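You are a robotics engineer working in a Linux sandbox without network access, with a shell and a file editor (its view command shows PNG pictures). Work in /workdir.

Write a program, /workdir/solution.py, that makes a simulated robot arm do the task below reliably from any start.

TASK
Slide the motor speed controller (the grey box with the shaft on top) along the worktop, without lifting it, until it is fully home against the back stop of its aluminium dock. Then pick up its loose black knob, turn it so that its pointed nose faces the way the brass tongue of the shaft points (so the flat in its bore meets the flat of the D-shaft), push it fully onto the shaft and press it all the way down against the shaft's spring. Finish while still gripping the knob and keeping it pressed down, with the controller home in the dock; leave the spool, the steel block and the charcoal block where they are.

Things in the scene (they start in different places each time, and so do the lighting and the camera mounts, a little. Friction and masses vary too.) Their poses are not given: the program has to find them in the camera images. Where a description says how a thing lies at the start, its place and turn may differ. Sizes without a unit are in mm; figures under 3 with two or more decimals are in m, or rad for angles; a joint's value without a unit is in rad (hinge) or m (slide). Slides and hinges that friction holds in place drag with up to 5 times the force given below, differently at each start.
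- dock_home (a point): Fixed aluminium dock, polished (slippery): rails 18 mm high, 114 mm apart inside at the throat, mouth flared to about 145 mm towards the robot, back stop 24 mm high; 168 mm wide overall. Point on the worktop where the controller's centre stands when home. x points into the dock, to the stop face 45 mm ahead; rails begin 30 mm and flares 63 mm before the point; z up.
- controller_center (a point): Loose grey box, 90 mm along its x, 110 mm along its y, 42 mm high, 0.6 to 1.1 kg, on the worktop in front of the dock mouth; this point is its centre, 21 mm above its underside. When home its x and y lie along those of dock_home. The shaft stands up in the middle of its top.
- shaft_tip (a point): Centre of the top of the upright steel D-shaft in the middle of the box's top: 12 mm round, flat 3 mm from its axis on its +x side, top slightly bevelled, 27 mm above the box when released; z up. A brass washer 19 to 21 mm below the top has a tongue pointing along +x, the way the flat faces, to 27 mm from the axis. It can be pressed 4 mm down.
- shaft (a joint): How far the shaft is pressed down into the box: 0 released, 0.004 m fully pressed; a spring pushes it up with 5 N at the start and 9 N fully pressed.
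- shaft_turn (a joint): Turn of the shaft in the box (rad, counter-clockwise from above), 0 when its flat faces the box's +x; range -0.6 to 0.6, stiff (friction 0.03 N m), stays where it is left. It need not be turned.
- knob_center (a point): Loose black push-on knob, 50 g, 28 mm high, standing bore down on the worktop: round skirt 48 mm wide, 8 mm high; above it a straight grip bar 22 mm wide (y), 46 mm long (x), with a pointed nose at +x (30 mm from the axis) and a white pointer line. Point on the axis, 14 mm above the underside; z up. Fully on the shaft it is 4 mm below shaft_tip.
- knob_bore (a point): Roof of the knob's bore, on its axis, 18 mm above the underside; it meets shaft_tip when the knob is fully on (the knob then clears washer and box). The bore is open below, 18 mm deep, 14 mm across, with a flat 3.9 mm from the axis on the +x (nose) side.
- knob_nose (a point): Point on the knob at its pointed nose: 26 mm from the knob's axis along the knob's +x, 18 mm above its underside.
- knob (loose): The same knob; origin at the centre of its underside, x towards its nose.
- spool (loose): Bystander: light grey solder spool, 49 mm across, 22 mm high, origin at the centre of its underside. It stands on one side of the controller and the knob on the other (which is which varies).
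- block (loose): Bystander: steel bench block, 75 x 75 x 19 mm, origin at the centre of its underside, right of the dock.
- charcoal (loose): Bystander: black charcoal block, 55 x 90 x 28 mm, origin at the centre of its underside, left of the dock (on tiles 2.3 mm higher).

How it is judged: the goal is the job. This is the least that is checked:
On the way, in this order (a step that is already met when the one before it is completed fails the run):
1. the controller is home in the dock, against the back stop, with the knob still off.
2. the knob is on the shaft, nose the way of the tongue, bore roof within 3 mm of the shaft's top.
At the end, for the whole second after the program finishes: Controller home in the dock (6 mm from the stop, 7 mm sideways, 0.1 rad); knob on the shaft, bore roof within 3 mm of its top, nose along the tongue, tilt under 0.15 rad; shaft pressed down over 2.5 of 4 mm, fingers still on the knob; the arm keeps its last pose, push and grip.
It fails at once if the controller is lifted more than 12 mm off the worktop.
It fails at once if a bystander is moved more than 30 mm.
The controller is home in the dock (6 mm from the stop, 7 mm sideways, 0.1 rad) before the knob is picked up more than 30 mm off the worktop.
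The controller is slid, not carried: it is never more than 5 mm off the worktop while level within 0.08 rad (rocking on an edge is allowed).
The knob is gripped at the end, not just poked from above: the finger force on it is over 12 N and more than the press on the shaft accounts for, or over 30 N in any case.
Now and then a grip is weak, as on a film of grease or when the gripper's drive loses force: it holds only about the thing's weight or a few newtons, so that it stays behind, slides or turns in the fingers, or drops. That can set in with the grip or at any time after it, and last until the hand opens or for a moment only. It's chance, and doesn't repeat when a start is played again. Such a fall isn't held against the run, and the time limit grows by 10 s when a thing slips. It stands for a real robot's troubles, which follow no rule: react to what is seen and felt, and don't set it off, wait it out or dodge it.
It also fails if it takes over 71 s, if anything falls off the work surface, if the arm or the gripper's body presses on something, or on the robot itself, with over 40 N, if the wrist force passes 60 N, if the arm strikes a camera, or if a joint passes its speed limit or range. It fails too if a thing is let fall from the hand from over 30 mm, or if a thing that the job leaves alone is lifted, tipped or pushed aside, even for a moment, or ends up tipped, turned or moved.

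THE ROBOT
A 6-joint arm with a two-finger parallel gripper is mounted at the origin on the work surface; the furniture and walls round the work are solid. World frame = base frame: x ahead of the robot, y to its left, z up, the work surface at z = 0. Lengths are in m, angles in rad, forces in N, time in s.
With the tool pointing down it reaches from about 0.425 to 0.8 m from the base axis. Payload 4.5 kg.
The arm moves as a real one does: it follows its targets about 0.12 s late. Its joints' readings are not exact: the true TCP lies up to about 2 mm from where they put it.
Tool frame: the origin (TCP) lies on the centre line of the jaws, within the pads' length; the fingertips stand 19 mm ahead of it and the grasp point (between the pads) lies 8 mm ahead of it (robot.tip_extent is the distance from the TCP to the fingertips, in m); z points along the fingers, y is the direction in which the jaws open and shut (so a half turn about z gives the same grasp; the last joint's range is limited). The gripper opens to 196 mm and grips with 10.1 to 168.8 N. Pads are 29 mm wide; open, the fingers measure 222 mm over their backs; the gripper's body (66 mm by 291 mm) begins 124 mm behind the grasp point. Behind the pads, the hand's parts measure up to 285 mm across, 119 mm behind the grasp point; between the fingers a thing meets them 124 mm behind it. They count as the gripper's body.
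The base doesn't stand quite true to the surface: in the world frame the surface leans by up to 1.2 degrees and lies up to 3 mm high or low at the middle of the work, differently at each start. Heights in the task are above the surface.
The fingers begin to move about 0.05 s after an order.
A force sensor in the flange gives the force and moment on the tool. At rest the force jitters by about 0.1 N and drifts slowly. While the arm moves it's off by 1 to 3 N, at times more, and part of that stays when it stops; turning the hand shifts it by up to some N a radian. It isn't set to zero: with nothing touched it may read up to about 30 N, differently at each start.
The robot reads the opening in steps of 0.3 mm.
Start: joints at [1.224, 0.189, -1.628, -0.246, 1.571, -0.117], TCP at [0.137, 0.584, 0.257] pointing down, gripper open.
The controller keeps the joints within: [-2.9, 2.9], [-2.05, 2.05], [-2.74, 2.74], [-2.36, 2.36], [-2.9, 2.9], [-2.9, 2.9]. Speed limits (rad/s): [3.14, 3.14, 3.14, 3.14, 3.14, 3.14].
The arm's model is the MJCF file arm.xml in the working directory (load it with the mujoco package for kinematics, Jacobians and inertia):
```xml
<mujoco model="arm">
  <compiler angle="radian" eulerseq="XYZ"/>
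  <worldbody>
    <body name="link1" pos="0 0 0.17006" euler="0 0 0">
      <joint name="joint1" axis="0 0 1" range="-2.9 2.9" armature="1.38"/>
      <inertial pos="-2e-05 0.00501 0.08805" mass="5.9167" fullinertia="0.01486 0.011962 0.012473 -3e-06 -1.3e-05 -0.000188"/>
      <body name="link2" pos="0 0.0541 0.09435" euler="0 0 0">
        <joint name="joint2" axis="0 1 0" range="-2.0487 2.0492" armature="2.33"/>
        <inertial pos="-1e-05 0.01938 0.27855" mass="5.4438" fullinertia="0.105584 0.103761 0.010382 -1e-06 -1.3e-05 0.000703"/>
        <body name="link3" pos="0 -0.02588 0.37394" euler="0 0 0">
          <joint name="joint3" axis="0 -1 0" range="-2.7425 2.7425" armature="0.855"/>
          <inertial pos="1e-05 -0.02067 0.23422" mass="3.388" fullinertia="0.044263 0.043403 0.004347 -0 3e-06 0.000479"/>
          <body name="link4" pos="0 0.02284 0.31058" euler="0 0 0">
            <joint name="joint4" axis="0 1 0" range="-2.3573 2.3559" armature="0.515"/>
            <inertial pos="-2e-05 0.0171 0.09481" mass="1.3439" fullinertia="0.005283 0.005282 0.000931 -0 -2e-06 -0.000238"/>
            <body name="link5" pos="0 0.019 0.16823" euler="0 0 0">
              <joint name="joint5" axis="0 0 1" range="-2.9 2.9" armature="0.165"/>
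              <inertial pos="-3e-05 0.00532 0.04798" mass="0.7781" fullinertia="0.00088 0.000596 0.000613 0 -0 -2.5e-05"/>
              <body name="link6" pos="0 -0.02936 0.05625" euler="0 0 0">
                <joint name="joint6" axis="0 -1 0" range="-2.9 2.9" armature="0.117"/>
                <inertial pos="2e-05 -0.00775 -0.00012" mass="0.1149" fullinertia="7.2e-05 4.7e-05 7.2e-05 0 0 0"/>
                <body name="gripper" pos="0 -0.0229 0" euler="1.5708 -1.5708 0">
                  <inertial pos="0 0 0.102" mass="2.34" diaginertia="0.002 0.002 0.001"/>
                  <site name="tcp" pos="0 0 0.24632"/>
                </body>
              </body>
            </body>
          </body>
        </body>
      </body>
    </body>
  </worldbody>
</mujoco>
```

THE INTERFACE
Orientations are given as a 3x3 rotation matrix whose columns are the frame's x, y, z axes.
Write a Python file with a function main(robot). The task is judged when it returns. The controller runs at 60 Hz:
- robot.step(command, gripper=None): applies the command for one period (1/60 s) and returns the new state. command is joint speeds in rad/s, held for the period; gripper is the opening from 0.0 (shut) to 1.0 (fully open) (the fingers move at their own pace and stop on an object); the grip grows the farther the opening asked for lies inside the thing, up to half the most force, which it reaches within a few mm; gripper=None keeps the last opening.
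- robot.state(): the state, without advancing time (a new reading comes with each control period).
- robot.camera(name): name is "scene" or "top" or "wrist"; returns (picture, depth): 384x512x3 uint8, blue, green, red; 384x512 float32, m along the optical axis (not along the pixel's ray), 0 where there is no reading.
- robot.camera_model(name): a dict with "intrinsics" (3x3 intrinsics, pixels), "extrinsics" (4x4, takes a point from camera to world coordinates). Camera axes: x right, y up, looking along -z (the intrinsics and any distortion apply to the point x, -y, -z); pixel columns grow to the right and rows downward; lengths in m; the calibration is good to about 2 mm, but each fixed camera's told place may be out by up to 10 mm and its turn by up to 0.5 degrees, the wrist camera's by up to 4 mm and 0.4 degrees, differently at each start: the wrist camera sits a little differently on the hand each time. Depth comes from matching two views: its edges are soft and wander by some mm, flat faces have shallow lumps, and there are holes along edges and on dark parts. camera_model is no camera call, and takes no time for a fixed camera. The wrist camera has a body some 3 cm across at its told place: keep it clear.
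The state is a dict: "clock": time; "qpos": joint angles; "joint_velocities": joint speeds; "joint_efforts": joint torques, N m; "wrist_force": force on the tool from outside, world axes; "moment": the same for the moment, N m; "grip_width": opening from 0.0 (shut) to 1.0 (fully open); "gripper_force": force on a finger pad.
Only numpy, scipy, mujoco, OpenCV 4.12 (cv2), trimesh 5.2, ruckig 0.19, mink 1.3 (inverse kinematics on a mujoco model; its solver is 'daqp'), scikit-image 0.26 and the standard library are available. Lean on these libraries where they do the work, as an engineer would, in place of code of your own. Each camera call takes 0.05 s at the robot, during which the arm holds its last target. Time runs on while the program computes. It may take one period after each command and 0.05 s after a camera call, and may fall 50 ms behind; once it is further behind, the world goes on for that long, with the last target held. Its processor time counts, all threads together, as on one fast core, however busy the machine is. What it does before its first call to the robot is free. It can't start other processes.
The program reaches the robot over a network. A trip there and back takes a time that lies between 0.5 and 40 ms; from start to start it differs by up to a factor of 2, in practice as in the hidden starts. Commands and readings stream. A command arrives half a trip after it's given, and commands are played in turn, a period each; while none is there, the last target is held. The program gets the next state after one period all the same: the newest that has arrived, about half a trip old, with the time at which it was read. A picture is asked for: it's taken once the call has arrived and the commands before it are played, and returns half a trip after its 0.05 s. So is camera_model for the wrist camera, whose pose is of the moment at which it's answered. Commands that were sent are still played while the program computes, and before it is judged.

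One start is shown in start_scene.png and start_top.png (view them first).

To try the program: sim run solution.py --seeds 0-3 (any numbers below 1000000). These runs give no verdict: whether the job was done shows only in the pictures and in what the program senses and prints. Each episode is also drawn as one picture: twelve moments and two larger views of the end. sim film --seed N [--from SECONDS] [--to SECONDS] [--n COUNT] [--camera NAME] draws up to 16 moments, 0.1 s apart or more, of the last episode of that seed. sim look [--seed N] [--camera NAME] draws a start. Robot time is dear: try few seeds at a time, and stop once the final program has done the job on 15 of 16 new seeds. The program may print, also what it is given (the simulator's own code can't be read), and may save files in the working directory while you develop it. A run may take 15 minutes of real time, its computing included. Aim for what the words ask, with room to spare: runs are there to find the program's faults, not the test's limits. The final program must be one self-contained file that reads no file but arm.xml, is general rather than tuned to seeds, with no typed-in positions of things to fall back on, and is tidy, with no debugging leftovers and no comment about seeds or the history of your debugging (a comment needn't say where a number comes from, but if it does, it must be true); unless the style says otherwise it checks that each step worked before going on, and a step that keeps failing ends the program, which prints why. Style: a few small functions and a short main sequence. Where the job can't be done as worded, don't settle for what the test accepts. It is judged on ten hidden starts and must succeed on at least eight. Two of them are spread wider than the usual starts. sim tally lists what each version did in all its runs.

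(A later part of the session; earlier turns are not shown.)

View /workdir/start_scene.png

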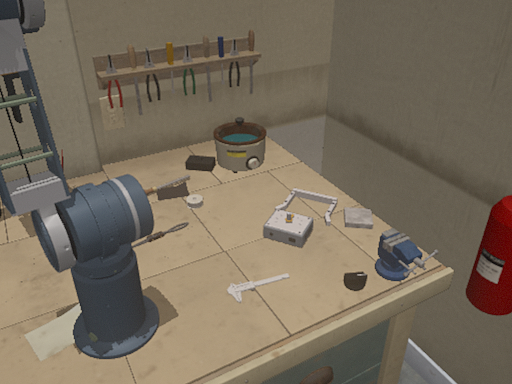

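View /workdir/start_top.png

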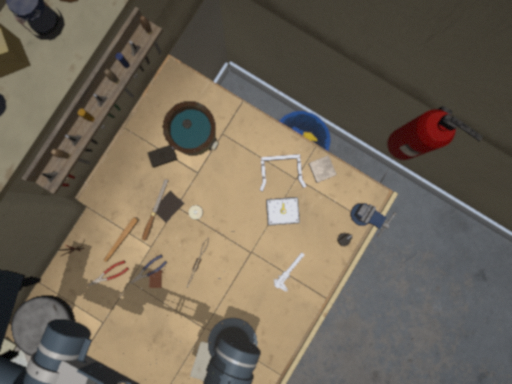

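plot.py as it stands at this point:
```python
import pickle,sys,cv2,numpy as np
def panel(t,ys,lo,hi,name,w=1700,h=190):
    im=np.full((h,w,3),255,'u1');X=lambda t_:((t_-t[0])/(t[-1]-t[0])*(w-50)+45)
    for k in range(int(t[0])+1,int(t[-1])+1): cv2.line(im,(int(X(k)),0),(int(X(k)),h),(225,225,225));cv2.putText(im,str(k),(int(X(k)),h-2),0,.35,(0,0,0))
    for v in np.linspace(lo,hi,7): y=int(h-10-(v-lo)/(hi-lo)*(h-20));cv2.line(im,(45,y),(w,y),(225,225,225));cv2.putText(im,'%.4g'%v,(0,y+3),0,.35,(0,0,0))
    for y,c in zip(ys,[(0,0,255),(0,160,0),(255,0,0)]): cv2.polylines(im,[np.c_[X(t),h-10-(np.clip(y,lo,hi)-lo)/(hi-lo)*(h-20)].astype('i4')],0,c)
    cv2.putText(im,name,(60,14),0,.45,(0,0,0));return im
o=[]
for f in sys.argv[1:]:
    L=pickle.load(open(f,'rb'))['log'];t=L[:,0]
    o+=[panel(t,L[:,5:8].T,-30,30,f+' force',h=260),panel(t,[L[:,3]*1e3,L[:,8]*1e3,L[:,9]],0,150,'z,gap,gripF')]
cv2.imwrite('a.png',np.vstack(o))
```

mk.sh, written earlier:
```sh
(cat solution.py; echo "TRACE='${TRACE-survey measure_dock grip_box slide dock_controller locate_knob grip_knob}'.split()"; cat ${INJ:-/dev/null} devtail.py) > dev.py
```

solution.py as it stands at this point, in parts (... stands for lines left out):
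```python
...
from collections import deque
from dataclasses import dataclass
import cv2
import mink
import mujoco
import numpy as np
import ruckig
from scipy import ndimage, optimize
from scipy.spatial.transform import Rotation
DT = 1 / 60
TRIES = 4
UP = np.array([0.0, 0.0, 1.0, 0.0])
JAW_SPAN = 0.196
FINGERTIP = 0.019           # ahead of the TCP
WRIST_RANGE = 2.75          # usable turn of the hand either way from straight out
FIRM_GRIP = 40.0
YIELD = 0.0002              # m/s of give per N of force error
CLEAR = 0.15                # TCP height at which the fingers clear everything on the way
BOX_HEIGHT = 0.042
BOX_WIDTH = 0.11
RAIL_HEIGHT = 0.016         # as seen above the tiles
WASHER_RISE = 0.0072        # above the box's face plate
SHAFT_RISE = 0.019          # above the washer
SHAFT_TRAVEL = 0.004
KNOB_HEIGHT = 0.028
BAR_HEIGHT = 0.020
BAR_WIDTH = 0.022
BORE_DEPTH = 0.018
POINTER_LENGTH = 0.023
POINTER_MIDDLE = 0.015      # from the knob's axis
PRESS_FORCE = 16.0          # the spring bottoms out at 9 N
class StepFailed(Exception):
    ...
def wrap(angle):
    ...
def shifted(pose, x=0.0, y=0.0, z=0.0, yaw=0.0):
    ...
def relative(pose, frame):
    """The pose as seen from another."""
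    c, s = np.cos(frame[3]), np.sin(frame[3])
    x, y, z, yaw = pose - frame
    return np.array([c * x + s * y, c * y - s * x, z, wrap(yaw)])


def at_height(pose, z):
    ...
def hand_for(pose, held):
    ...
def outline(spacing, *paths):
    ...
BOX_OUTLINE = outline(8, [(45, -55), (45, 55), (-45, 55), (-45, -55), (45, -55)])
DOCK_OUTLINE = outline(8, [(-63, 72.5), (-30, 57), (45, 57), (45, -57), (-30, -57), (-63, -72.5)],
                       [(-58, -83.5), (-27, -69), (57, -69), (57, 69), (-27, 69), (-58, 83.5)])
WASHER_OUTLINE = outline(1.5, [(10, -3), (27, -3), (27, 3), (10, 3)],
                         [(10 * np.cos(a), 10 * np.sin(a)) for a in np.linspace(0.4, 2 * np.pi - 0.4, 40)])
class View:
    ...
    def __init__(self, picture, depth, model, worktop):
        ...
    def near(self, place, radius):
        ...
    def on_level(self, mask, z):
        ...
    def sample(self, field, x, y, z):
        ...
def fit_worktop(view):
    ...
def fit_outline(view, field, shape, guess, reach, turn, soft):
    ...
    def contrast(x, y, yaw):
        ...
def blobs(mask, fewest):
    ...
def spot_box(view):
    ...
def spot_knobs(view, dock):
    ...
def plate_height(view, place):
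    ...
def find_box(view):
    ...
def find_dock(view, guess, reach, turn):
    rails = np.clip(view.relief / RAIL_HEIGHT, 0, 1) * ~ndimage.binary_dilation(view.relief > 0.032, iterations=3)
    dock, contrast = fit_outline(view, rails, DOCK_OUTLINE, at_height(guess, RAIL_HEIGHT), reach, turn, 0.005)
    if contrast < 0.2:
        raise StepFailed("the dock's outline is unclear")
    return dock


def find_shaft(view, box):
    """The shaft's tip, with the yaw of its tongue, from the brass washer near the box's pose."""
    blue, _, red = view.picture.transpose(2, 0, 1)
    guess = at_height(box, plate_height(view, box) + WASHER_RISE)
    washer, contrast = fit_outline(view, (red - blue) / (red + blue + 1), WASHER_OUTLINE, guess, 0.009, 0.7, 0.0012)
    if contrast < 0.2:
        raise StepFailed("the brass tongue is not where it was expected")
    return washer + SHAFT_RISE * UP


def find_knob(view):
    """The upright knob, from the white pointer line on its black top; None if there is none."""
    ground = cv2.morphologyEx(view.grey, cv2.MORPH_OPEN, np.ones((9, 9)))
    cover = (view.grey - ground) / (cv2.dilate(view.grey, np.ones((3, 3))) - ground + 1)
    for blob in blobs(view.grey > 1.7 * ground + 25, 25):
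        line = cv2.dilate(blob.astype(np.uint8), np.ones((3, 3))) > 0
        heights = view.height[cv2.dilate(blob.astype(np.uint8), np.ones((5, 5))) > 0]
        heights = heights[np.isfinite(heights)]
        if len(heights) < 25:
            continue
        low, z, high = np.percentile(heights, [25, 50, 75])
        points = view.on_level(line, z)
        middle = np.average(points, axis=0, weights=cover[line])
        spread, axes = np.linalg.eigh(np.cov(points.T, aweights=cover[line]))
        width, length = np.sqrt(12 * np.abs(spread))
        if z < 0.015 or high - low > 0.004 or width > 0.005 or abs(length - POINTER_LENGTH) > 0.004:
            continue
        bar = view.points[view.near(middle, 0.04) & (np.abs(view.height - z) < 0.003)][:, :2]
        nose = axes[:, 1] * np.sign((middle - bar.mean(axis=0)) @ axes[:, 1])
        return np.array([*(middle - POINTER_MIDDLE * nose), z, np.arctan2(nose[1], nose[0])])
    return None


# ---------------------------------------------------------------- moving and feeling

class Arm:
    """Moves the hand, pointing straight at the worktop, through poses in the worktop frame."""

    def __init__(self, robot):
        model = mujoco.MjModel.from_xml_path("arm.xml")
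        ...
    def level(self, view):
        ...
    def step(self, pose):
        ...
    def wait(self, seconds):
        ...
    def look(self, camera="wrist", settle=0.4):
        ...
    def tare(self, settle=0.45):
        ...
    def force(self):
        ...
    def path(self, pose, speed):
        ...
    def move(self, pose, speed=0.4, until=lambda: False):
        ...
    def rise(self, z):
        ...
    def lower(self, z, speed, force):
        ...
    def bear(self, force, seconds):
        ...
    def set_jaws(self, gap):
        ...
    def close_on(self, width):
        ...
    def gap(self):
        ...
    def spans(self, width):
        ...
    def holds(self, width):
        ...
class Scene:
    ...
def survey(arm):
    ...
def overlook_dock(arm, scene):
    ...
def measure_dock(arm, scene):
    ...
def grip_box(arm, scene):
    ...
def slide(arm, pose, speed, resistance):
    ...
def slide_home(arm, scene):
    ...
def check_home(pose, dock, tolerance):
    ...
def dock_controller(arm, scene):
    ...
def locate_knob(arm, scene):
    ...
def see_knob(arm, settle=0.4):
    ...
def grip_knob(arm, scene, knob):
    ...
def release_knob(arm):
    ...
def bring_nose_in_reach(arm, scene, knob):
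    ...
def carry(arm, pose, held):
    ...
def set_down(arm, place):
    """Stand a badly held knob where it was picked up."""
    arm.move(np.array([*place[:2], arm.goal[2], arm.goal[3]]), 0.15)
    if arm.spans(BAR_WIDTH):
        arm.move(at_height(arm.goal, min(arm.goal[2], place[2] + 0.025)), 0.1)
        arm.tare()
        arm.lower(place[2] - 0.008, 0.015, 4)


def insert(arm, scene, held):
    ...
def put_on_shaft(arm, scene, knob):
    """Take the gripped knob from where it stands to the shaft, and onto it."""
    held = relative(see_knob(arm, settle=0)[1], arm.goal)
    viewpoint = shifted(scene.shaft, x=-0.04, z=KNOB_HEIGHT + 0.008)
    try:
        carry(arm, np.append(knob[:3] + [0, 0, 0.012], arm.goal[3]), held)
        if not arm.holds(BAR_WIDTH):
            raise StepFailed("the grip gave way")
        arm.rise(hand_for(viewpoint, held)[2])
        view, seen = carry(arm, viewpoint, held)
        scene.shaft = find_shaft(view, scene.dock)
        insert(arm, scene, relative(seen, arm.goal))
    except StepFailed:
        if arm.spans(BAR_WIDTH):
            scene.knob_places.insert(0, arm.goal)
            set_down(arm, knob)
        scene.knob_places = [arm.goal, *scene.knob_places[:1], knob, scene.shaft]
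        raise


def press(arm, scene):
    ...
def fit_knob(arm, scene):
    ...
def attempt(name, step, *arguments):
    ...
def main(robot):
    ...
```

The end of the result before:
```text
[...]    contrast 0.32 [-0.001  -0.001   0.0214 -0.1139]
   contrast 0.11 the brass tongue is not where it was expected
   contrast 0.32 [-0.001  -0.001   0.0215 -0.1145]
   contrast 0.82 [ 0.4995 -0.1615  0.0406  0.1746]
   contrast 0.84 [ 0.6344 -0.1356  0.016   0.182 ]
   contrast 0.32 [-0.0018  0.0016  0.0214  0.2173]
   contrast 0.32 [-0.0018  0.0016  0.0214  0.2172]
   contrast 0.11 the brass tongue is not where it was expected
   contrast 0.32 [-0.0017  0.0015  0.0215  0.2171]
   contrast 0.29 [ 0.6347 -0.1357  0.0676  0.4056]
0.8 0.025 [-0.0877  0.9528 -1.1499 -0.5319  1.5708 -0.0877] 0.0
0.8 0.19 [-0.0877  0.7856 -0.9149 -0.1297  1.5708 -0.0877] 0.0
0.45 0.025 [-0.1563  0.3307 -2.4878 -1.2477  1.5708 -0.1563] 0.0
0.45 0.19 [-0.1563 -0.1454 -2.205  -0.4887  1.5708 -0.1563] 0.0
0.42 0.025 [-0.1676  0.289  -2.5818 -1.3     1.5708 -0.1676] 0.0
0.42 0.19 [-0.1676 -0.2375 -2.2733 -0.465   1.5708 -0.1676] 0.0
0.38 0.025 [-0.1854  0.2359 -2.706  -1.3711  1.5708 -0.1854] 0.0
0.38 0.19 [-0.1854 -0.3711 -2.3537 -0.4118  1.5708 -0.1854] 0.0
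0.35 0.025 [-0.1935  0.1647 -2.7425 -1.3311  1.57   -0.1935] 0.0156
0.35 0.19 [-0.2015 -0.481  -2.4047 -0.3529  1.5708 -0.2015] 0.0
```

```bash
cd /workdir; sed -i 's/if contrast < 0.2:\n        raise StepFailed("the brass/X/' solution.py; python - <<'E'
s=open('solution.py').read()
s=s.replace('''    if contrast < 0.2:
        raise StepFailed("the brass''','''    if contrast < 0.16:
        raise StepFailed("the brass''')
s=s.replace('''        if arm.spans(BAR_WIDTH):
            scene.knob_places.insert(0, arm.goal)
            set_down(arm, knob)
        scene.knob_places = [arm.goal, *scene.knob_places[:1], knob, scene.shaft]
        raise
''','''        if arm.spans(BAR_WIDTH):
            set_down(arm, knob)
        scene.knob_places = [arm.goal, scene.shaft, (scene.shaft + knob) / 2, knob]
        raise
''')
s=s.replace('''    arm.move(np.array([*place[:2], arm.goal[2], arm.goal[3]]), 0.15)
    if arm.spans(BAR_WIDTH):
''','''    if not arm.move(np.append(place[:2], arm.goal[2:]), 0.2, until=lambda: not arm.spans(BAR_WIDTH)):
''')
open('solution.py','w').write(s)
E
cat >> devtail.py <<'E'
_sk=see_knob
def see_knob(arm,settle=.4):
    v,k=_sk(arm,settle);print('   %.1f knob in hand'%_LOG[-1][0],relative(k,arm.goal)*[1e3,1e3,1e3,1]);return v,k
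_pr=press
def press(arm,scene):
    _pr(arm,scene);v=View(*_V[-1][1:]);k=find_knob(v)
    print('   END above plate %.1f'%((k[2]-plate_height(v,k))*1e3),'vs dock',relative(k,scene.dock)*[1e3,1e3,1e3,1],'vs shaft',relative(k,scene.shaft)*[1e3,1e3,1e3,1],arm.force,arm.state['gripper_force'])
_ch=check_home
def check_home(p,d,t):
    print('   home',relative(p,d)[:2]*1e3);_ch(p,d,t)
_lw=Arm.lower
def _l(self,z,sp,f):
    r=_lw(self,z,sp,f)
    if sp==.014: print('   insert stop %.1f'%((self.goal[2]-z-.003)*1e3),self.force)
    return r
Arm.lower=_l
E
export TRACE="grip_box locate_knob"; sh mk.sh; sim run dev.py --seeds 0,2,3,4,5,6
```

```text
seed 0: ran (29.97 s, 0.63 s of it while the program computed)
  peaks (forces smoothed over 0.04 s; joint_speed as a share of its limit): {'wrist_N': 22.41, 'joint_speed': 0.57}
  printed:
       6.7 grip_box [-0.001  -0.0011  0.     -0.    ]
       home [-0.2641  0.5029]
       14.5 locate_knob [ 0.4703 -0.3207  0.0279 -1.8163]
       17.1 knob in hand [ -4.617    3.3928 -30.7111  -0.0094]
       20.4 knob in hand [ 0.0452 -1.2416  1.1424 -0.0022]
       21.3 knob in hand [ 0.2301 -0.8057  1.6255 -0.0025]
       24.1 knob in hand [ 0.4273 -1.3699  1.7073 -0.0035]
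       insert stop -1.3 [-1.3785 -0.5371  4.4637]
       28.5 knob in hand [ 1.5528 -0.9813  3.4429 -0.0026]
       home [0.8362 1.3019]
       END above plate 32.5 vs dock [ 0.8362  1.3019 57.8245 -0.139 ] vs shaft [1.1242 0.3926 6.478  0.0009] [-6.7563 -1.8436 16.0268] 84.71882123881808
    Done: controller home, knob on the shaft and pressed with 16 N.
    data/r_214324834.pkl
seed 2: ran (29.96 s, 0.61 s of it while the program computed)
  peaks (forces smoothed over 0.04 s; joint_speed as a share of its limit): {'wrist_N': 22.62, 'joint_speed': 0.61}
  printed:
       6.9 grip_box [-0.002  -0.0014  0.      0.    ]
       home [-0.0983 -0.2082]
       14.6 locate_knob [ 0.4781 -0.2784  0.0248  1.8176]
       17.4 knob in hand [ -4.7702  -6.2117 -30.5681  -0.001 ]
       20.5 knob in hand [ 0.2074 -1.0909 -0.504  -0.0014]
       21.4 knob in hand [-0.1085 -1.3724 -0.0967 -0.0014]
       24.0 knob in hand [ 0.5846 -1.5208  0.0511 -0.0016]
       insert stop -1.6 [-1.4365  0.1944  4.5804]
       28.5 knob in hand [ 2.0333 -1.9065  2.3711  0.0006]
       home [ 2.3447 -1.4715]
       END above plate 32.3 vs dock [ 2.3447 -1.4715 57.2815  0.4137] vs shaft [ 1.4493 -0.3835  6.2335  0.0022] [-4.7029  2.2205 15.6256] 84.65731876855372
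    Done: controller home, knob on the shaft and pressed with 16 N.
    data/r_214326522.pkl
seed 3: ran (29.7 s, 0.64 s of it while the program computed)
  peaks (forces smoothed over 0.04 s; joint_speed as a share of its limit): {'wrist_N': 22.8, 'joint_speed': 0.57}
  printed:
       6.9 grip_box [-0.0013 -0.0004  0.     -0.    ]
       home [0.7427 0.3625]
       14.9 locate_knob [ 0.4996 -0.277   0.0266  0.878 ]
       17.1 knob in hand [ -0.1006  -1.5523 -31.294   -0.0013]
       20.5 knob in hand [ 0.1443 -0.0536  2.4796  0.0017]
       21.4 knob in hand [ 0.3008 -0.4438  0.2963 -0.0003]
       23.8 knob in hand [ 0.3414 -0.4511  0.2862 -0.0068]
       insert stop -2.0 [-1.0524  0.1319  4.665 ]
       28.3 knob in hand [ 1.8818 -0.2044  2.2951 -0.004 ]
       home [2.1957 0.6596]
       END above plate 31.9 vs dock [ 2.1957  0.6596 56.4333 -0.3839] vs shaft [1.5387 0.2571 5.8595 0.0027] [-4.7136 -1.2359 15.9347] 84.4003058038652
    Done: controller home, knob on the shaft and pressed with 16 N.
    data/r_214329152.pkl
seed 4: ran (29.27 s, 0.52 s of it while the program computed)
  peaks (forces smoothed over 0.04 s; joint_speed as a share of its limit): {'wrist_N': 21.79, 'joint_speed': 0.5}
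  printed:
       7.0 grip_box [-0.0008 -0.0008  0.     -0.    ]
       home [1.7042 0.1397]
       15.0 locate_knob [ 0.4788  0.1446  0.0251 -0.5766]
       17.2 knob in hand [ -0.4664   0.367  -31.59    -0.0036]
       20.1 knob in hand [-0.1881 -0.2031 -1.2511  0.0047]
       20.9 knob in hand [-0.0675 -0.062  -1.0351  0.0053]
       23.3 knob in hand [-0.1071 -0.3129 -0.8712  0.0047]
       insert stop -1.8 [-1.4567  0.1898  4.9978]
       27.9 knob in hand [ 1.3747 -0.3585  1.2972  0.003 ]
       home [2.7609 0.0667]
       END above plate 32.2 vs dock [ 2.7609  0.0667 56.7451 -0.4281] vs shaft [ 1.4816 -0.0526  6.0971 -0.0017] [-6.0078  0.1708 16.026 ] 84.48230213169154
    Done: controller home, knob on the shaft and pressed with 16 N.
    data/r_214328712.pkl
seed 5: ran (28.83 s, 0.47 s of it while the program computed)
  peaks (forces smoothed over 0.04 s; joint_speed as a share of its limit): {'wrist_N': 24.42, 'joint_speed': 0.53}
  printed:
       6.8 grip_box [-0.0026 -0.0015  0.      0.    ]
       home [ 0.8298 -0.0131]
       14.6 locate_knob [ 0.4431 -0.2072  0.026  -0.9225]
       16.8 knob in hand [  1.3073  -1.394  -31.3525  -0.0183]
       19.8 knob in hand [-1.2188 -1.3238 -0.6556 -0.002 ]
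       20.6 knob in hand [-1.1904 -1.1978 -0.4311 -0.0032]
       23.0 knob in hand [-1.418  -1.8283 -0.3588 -0.0037]
       insert stop -1.8 [-0.6214  0.887   5.1636]
       27.4 knob in hand [-0.0968 -2.3402  1.324  -0.0034]
       home [2.4927 0.7905]
       END above plate 32.3 vs dock [ 2.4927  0.7905 56.963   0.3609] vs shaft [ 1.323  -0.507   6.0863  0.0002] [-4.1939  2.8065 15.9063] 84.40004132688046
    Done: controller home, knob on the shaft and pressed with 16 N.
    data/r_214366950.pkl
seed 6: ran (29.98 s, 0.38 s of it while the program computed)
  peaks (forces smoothed over 0.04 s; joint_speed as a share of its limit): {'wrist_N': 25.27, 'joint_speed': 0.39}
  printed:
       7.0 grip_box [-0.0017 -0.0016  0.      0.    ]
       home [-0.09    0.3452]
       14.4 locate_knob [ 0.3472 -0.2942  0.0257 -0.1957]
    fitting the knob: the knob is not upright under the hand
       18.2 locate_knob [ 0.3471 -0.2941  0.026  -0.1971]
    fitting the knob: the knob is not upright under the hand
       22.0 locate_knob [ 0.3471 -0.294   0.0257 -0.2005]
    fitting the knob: the knob is not upright under the hand
       25.8 locate_knob [ 0.3471 -0.294   0.0257 -0.2014]
    fitting the knob: the knob is not upright under the hand
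    Giving up: fitting the knob failed 4 times.
    data/r_214366981.pkl
seed 0 drawn, picture: /workdir/pics/film_15_0.png
seed 2 drawn, picture: /workdir/pics/film_15_2.png
seed 3 drawn, picture: /workdir/pics/film_15_3.png
seed 4 drawn, picture: /workdir/pics/film_15_4.png
seed 5 drawn, picture: /workdir/pics/film_15_5.png
seed 6 drawn, picture: /workdir/pics/film_15_6.png
6 run
```

```bash
cd /workdir; cat > t3.py <<'E'
from solution import *
import pickle,sys
o=[]
for f,idx in [('data/r_214366981.pkl',[7,8,10]),('data/r_214329152.pkl',[8,9,10,11,12])]:
    D=pickle.load(open(f,'rb'));V=D['views']
    for i in idx:
        g,p,d,m,w=V[i];v=View(p,d,m,w);k=find_knob(v);print(i,g.round(4),(v.eye[2]-g[3]).round(4),k)
        s=np.s_[170:275,165:280];z0=np.nanmedian(v.height[200:230,210:225])
        h=cv2.applyColorMap(np.clip(np.nan_to_num(v.height-z0)/.02*255+128,0,255).astype('u1'),cv2.COLORMAP_JET);h[d==0]=0
        o.append(cv2.resize(np.vstack([p[s],h[s]]),None,fx=3.5,fy=3.5,interpolation=0))
cv2.imwrite('b.png',np.vstack([np.hstack(o[:4]),np.hstack(o[4:])]))
E
python t3.py; python plot.py data/r_214329152.pkl data/r_214324834.pkl
```

View /workdir/b.png

View /workdir/a.png

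```text
7 [14.4167  0.3516 -0.2931  0.15   -0.0501] 0.2262 [ 0.34724213 -0.29416009  0.02572684 -0.19565008]
8 [16.1833  0.3472 -0.2942  0.0567 -0.1957] 0.2264 [ 0.43895911 -0.41792011  0.03045163 -2.09625209]
10 [19.9667  0.3471 -0.2941  0.057  -0.1971] 0.2264 [ 0.43883455 -0.41793817  0.0304915  -2.09537187]
8 [17.1083  0.4996 -0.277   0.0576  0.878 ] 0.2262 [ 0.50068054 -0.27803114  0.02626668  0.87668687]
9 [20.5417  0.5004 -0.2778  0.0241  0.878 ] 0.2255 [ 0.50053651 -0.27772401  0.02661998  0.87969824]
10 [21.375   0.4994 -0.277   0.0361  0.8763] 0.226 [ 0.49995034 -0.2770919   0.03637743  0.87600753]
11 [23.8083  0.5494 -0.0458  0.1006 -0.3311] 0.226 [ 0.54956914 -0.04632208  0.10085994 -0.3378565 ]
12 [28.275   0.5871 -0.0576  0.0701 -0.3378] 0.2281 [ 0.58880086 -0.05846252  0.07243329 -0.34181697]
```

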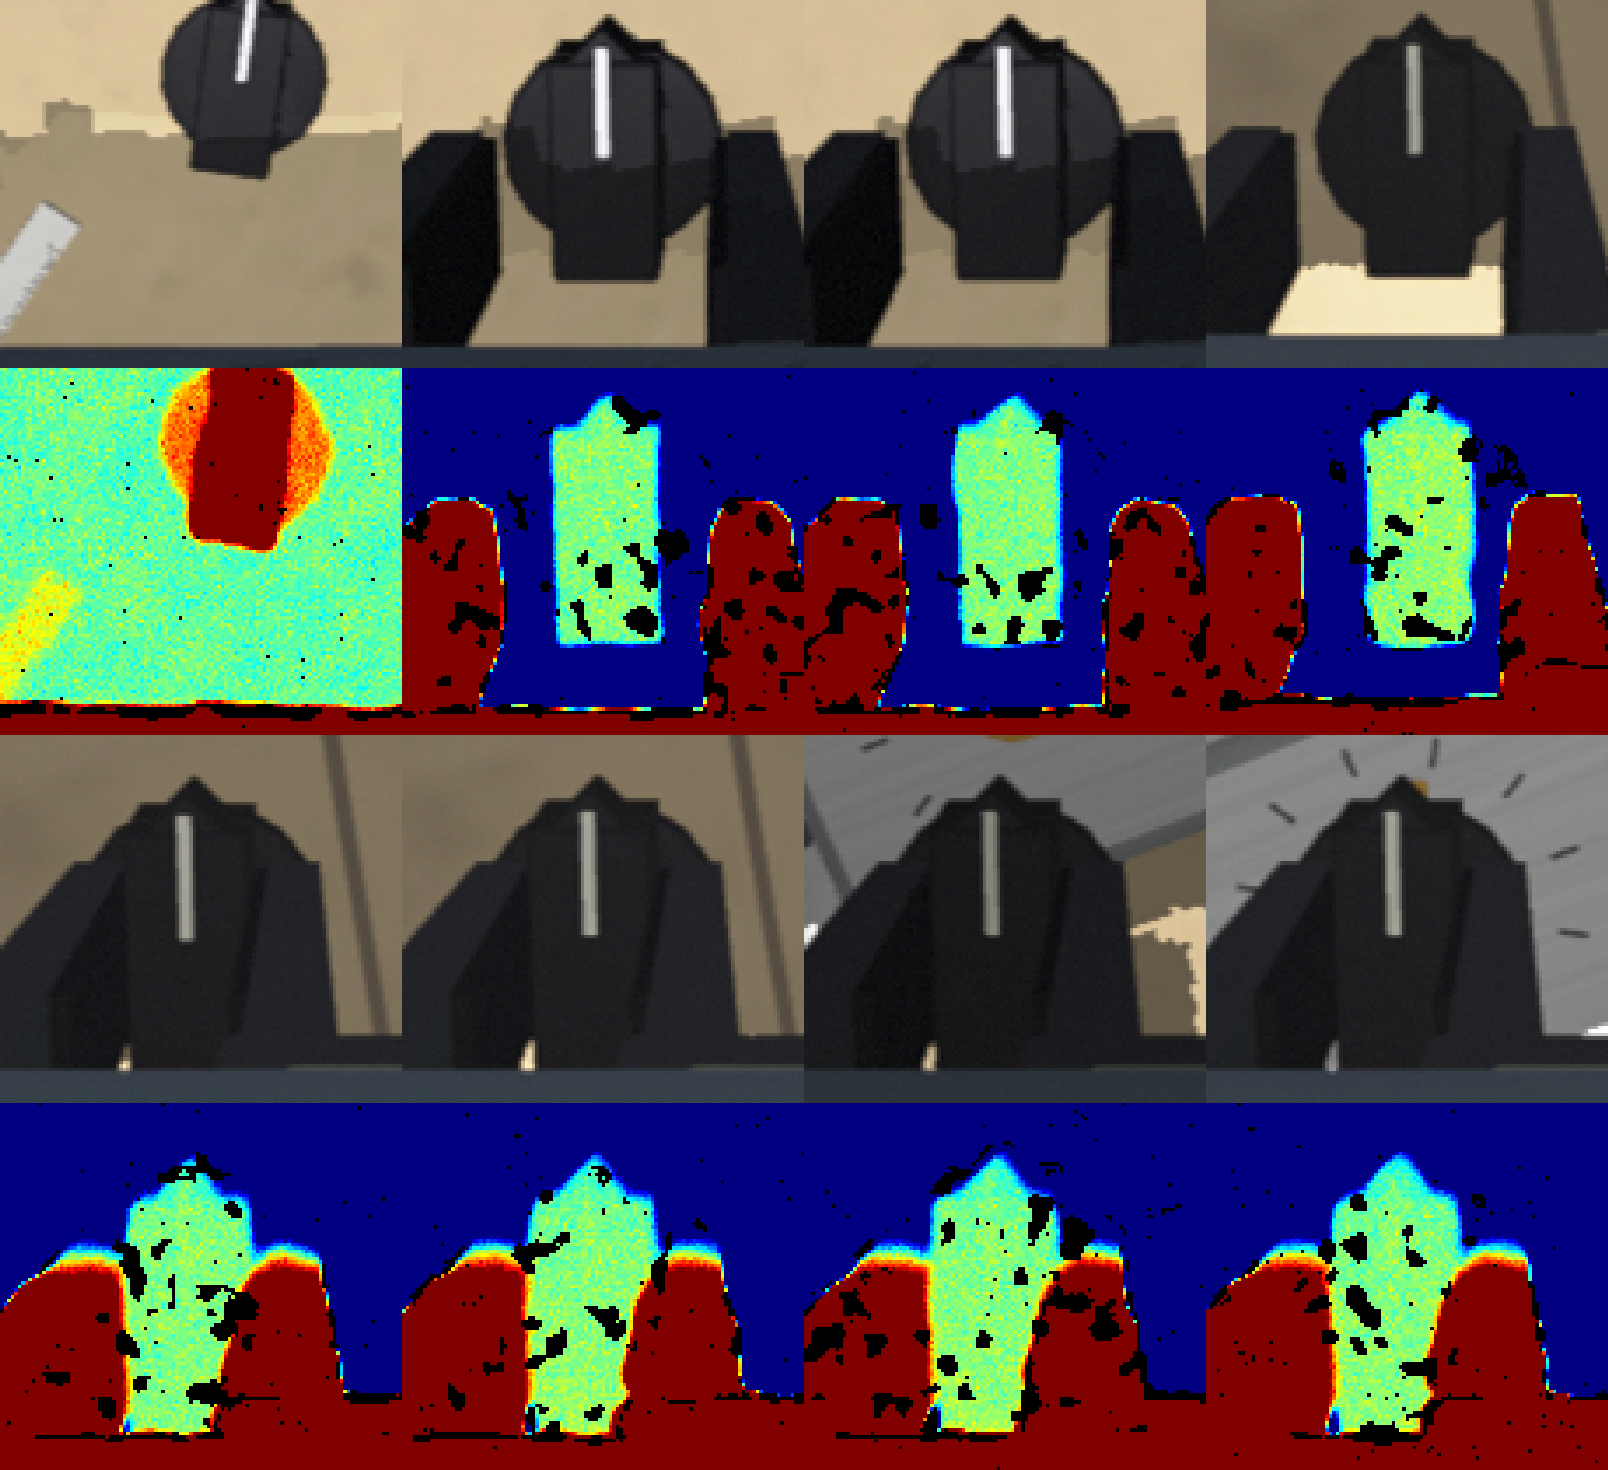

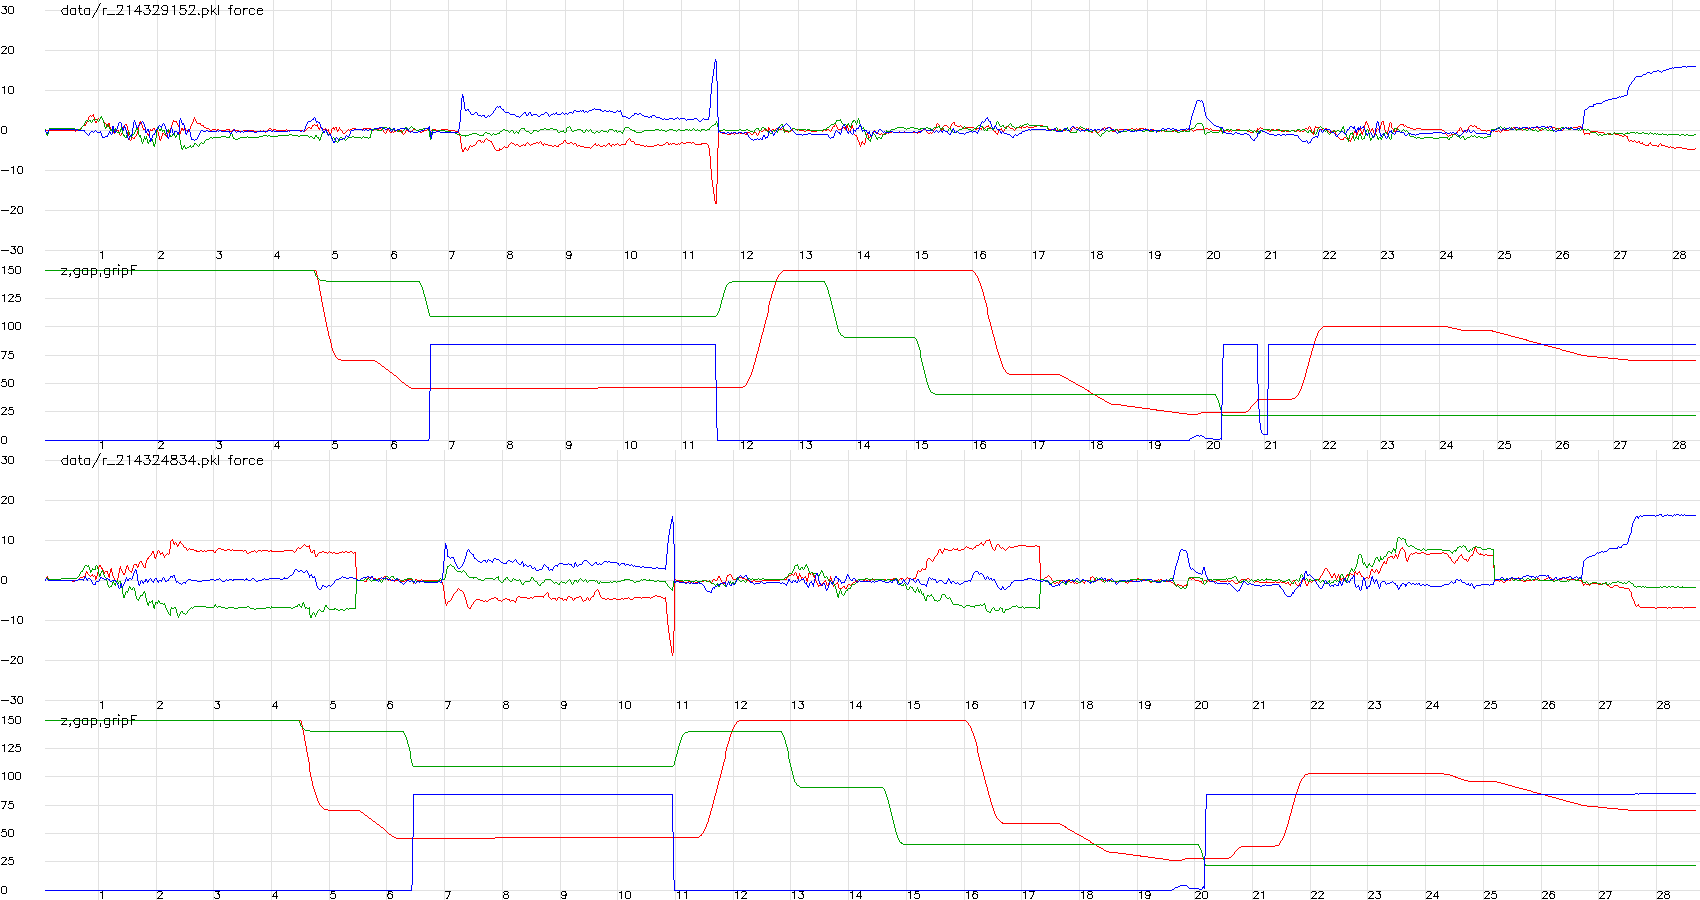

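```bash
cd /workdir; python - <<'E'
s=open('solution.py').read()
i=s.index("def find_knob(");j=s.index("# ---------------------------------------------------------------- moving")
s=s[:i]+'''def pointer_lines(view):
    """Poses, one for either direction, of level bright lines of the pointer's size on a dark ground."""
    ground = cv2.morphologyEx(view.grey, cv2.MORPH_OPEN, np.ones((9, 9)))
    cover = (view.grey - ground) / (cv2.dilate(view.grey, np.ones((3, 3))) - ground + 1)
    for blob in blobs(view.grey > 1.7 * ground + 25, 25):
        line = cv2.dilate(blob.astype(np.uint8), np.ones((3, 3))) > 0
        heights = view.height[cv2.dilate(blob.astype(np.uint8), np.ones((5, 5))) > 0]
        heights = heights[np.isfinite(heights)]
        if len(heights) < 25:
            continue
        low, z, high = np.percentile(heights, [25, 50, 75])
        points = view.on_level(line, z)
        spread, axes = np.linalg.eigh(np.cov(points.T, aweights=cover[line]))
        width, length = np.sqrt(12 * np.abs(spread))
        if z > 0.015 and high - low < 0.004 and width < 0.005 and abs(length - POINTER_LENGTH) < 0.004:
            middle = np.average(points, axis=0, weights=cover[line])
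            for x, y in (axes[:, 1], -axes[:, 1]):
                yield np.array([*middle, z, np.arctan2(y, x)])


def bar_match(view, knob):
    """How well the depth fits a knob at this pose, up to 1: level along its bar and not beside it."""
    x, y, z, _ = relative(np.pad(view.points[view.near(knob, 0.04)], ((0, 0), (0, 1))), knob)
    level, along = np.abs(z) < 0.004, np.abs(x) < 0.019
    bar, beside = along & (np.abs(y) < 0.007), along & (np.abs(y) > 0.015)
    return np.sum(level & bar) / max(bar.sum(), 50) - np.sum(level & beside) / max(beside.sum(), 50)


def find_knob(view):
    """The upright knob, from the white pointer line on its black bar; None if there is none."""
    knobs = [shifted(line, x=-POINTER_MIDDLE) for line in pointer_lines(view)]
    matches = [bar_match(view, knob) for knob in knobs]
    return knobs[np.argmax(matches)] if max(matches, default=0) > 0.6 else None


'''+s[j:]
s=s.replace("x, y, z, yaw = pose - frame","x, y, z, yaw = (pose - frame).T").replace('"""The pose as seen from another."""','"""The pose (or rows of poses) as seen from another."""')
open('solution.py','w').write(s)
E
cat > t4.py <<'E'
from solution import *
import pickle,glob,time
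for f in sorted(glob.glob('data/r_*')):
    out=[]
    for g,*a in pickle.load(open(f,'rb'))['views'][2:]:
        v=View(*a);out.append(','.join('%.2f'%bar_match(v,shifted(l,-POINTER_MIDDLE)) for l in pointer_lines(v)) or '-')
    print(f[-10:],' | '.join(out))
E
python t4.py
```

```text
082808.pkl - | - | -
104536.pkl - | - | - | - | 0.05,0.04 | 0.92,0.06 | 0.06,0.88 | 0.06,0.90
324834.pkl - | - | - | - | - | 0.31,0.99 | 0.05,0.98 | 0.06,0.95 | 0.06,0.95 | 0.05,0.92 | 0.06,0.94 | 0.06,0.94
326522.pkl - | - | - | - | - | 1.00,0.40 | 0.99,0.05 | 0.94,0.06 | 0.95,0.06 | 0.06,0.91 | 0.06,0.95 | 0.06,0.95
328712.pkl - | - | - | - | - | 0.02,0.98 | 0.04,0.98 | 0.05,0.93 | 0.05,0.94 | 0.05,0.91 | 0.05,0.94 | 0.05,0.94
329152.pkl 1.00,0.34 | 1.00,0.36 | 1.00,0.36 | - | - | 0.99,0.17 | 0.98,0.05 | 0.93,0.05 | 0.93,0.05 | 0.05,0.92 | 0.05,0.93 | 0.05,0.93
366950.pkl 0.39,0.95 | 0.42,0.98 | 0.43,0.98 | 0.46,1.00 | 0.10,0.09 | 0.03,0.96 | 0.04,0.97 | 0.05,0.93 | 0.05,0.92 | 0.05,0.90 | 0.04,0.93 | 0.04,0.93
366981.pkl 0.34,0.95 | 0.38,0.94 | 0.37,0.96 | - | - | 0.02,0.99 | 0.08,0.05,0.05,0.98 | 0.03,0.99 | 0.07,0.06,0.05,0.98 | 0.03,0.99 | 0.07,0.05,0.05,0.99 | 0.03,0.97 | 0.07,0.05,0.05,0.98
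```

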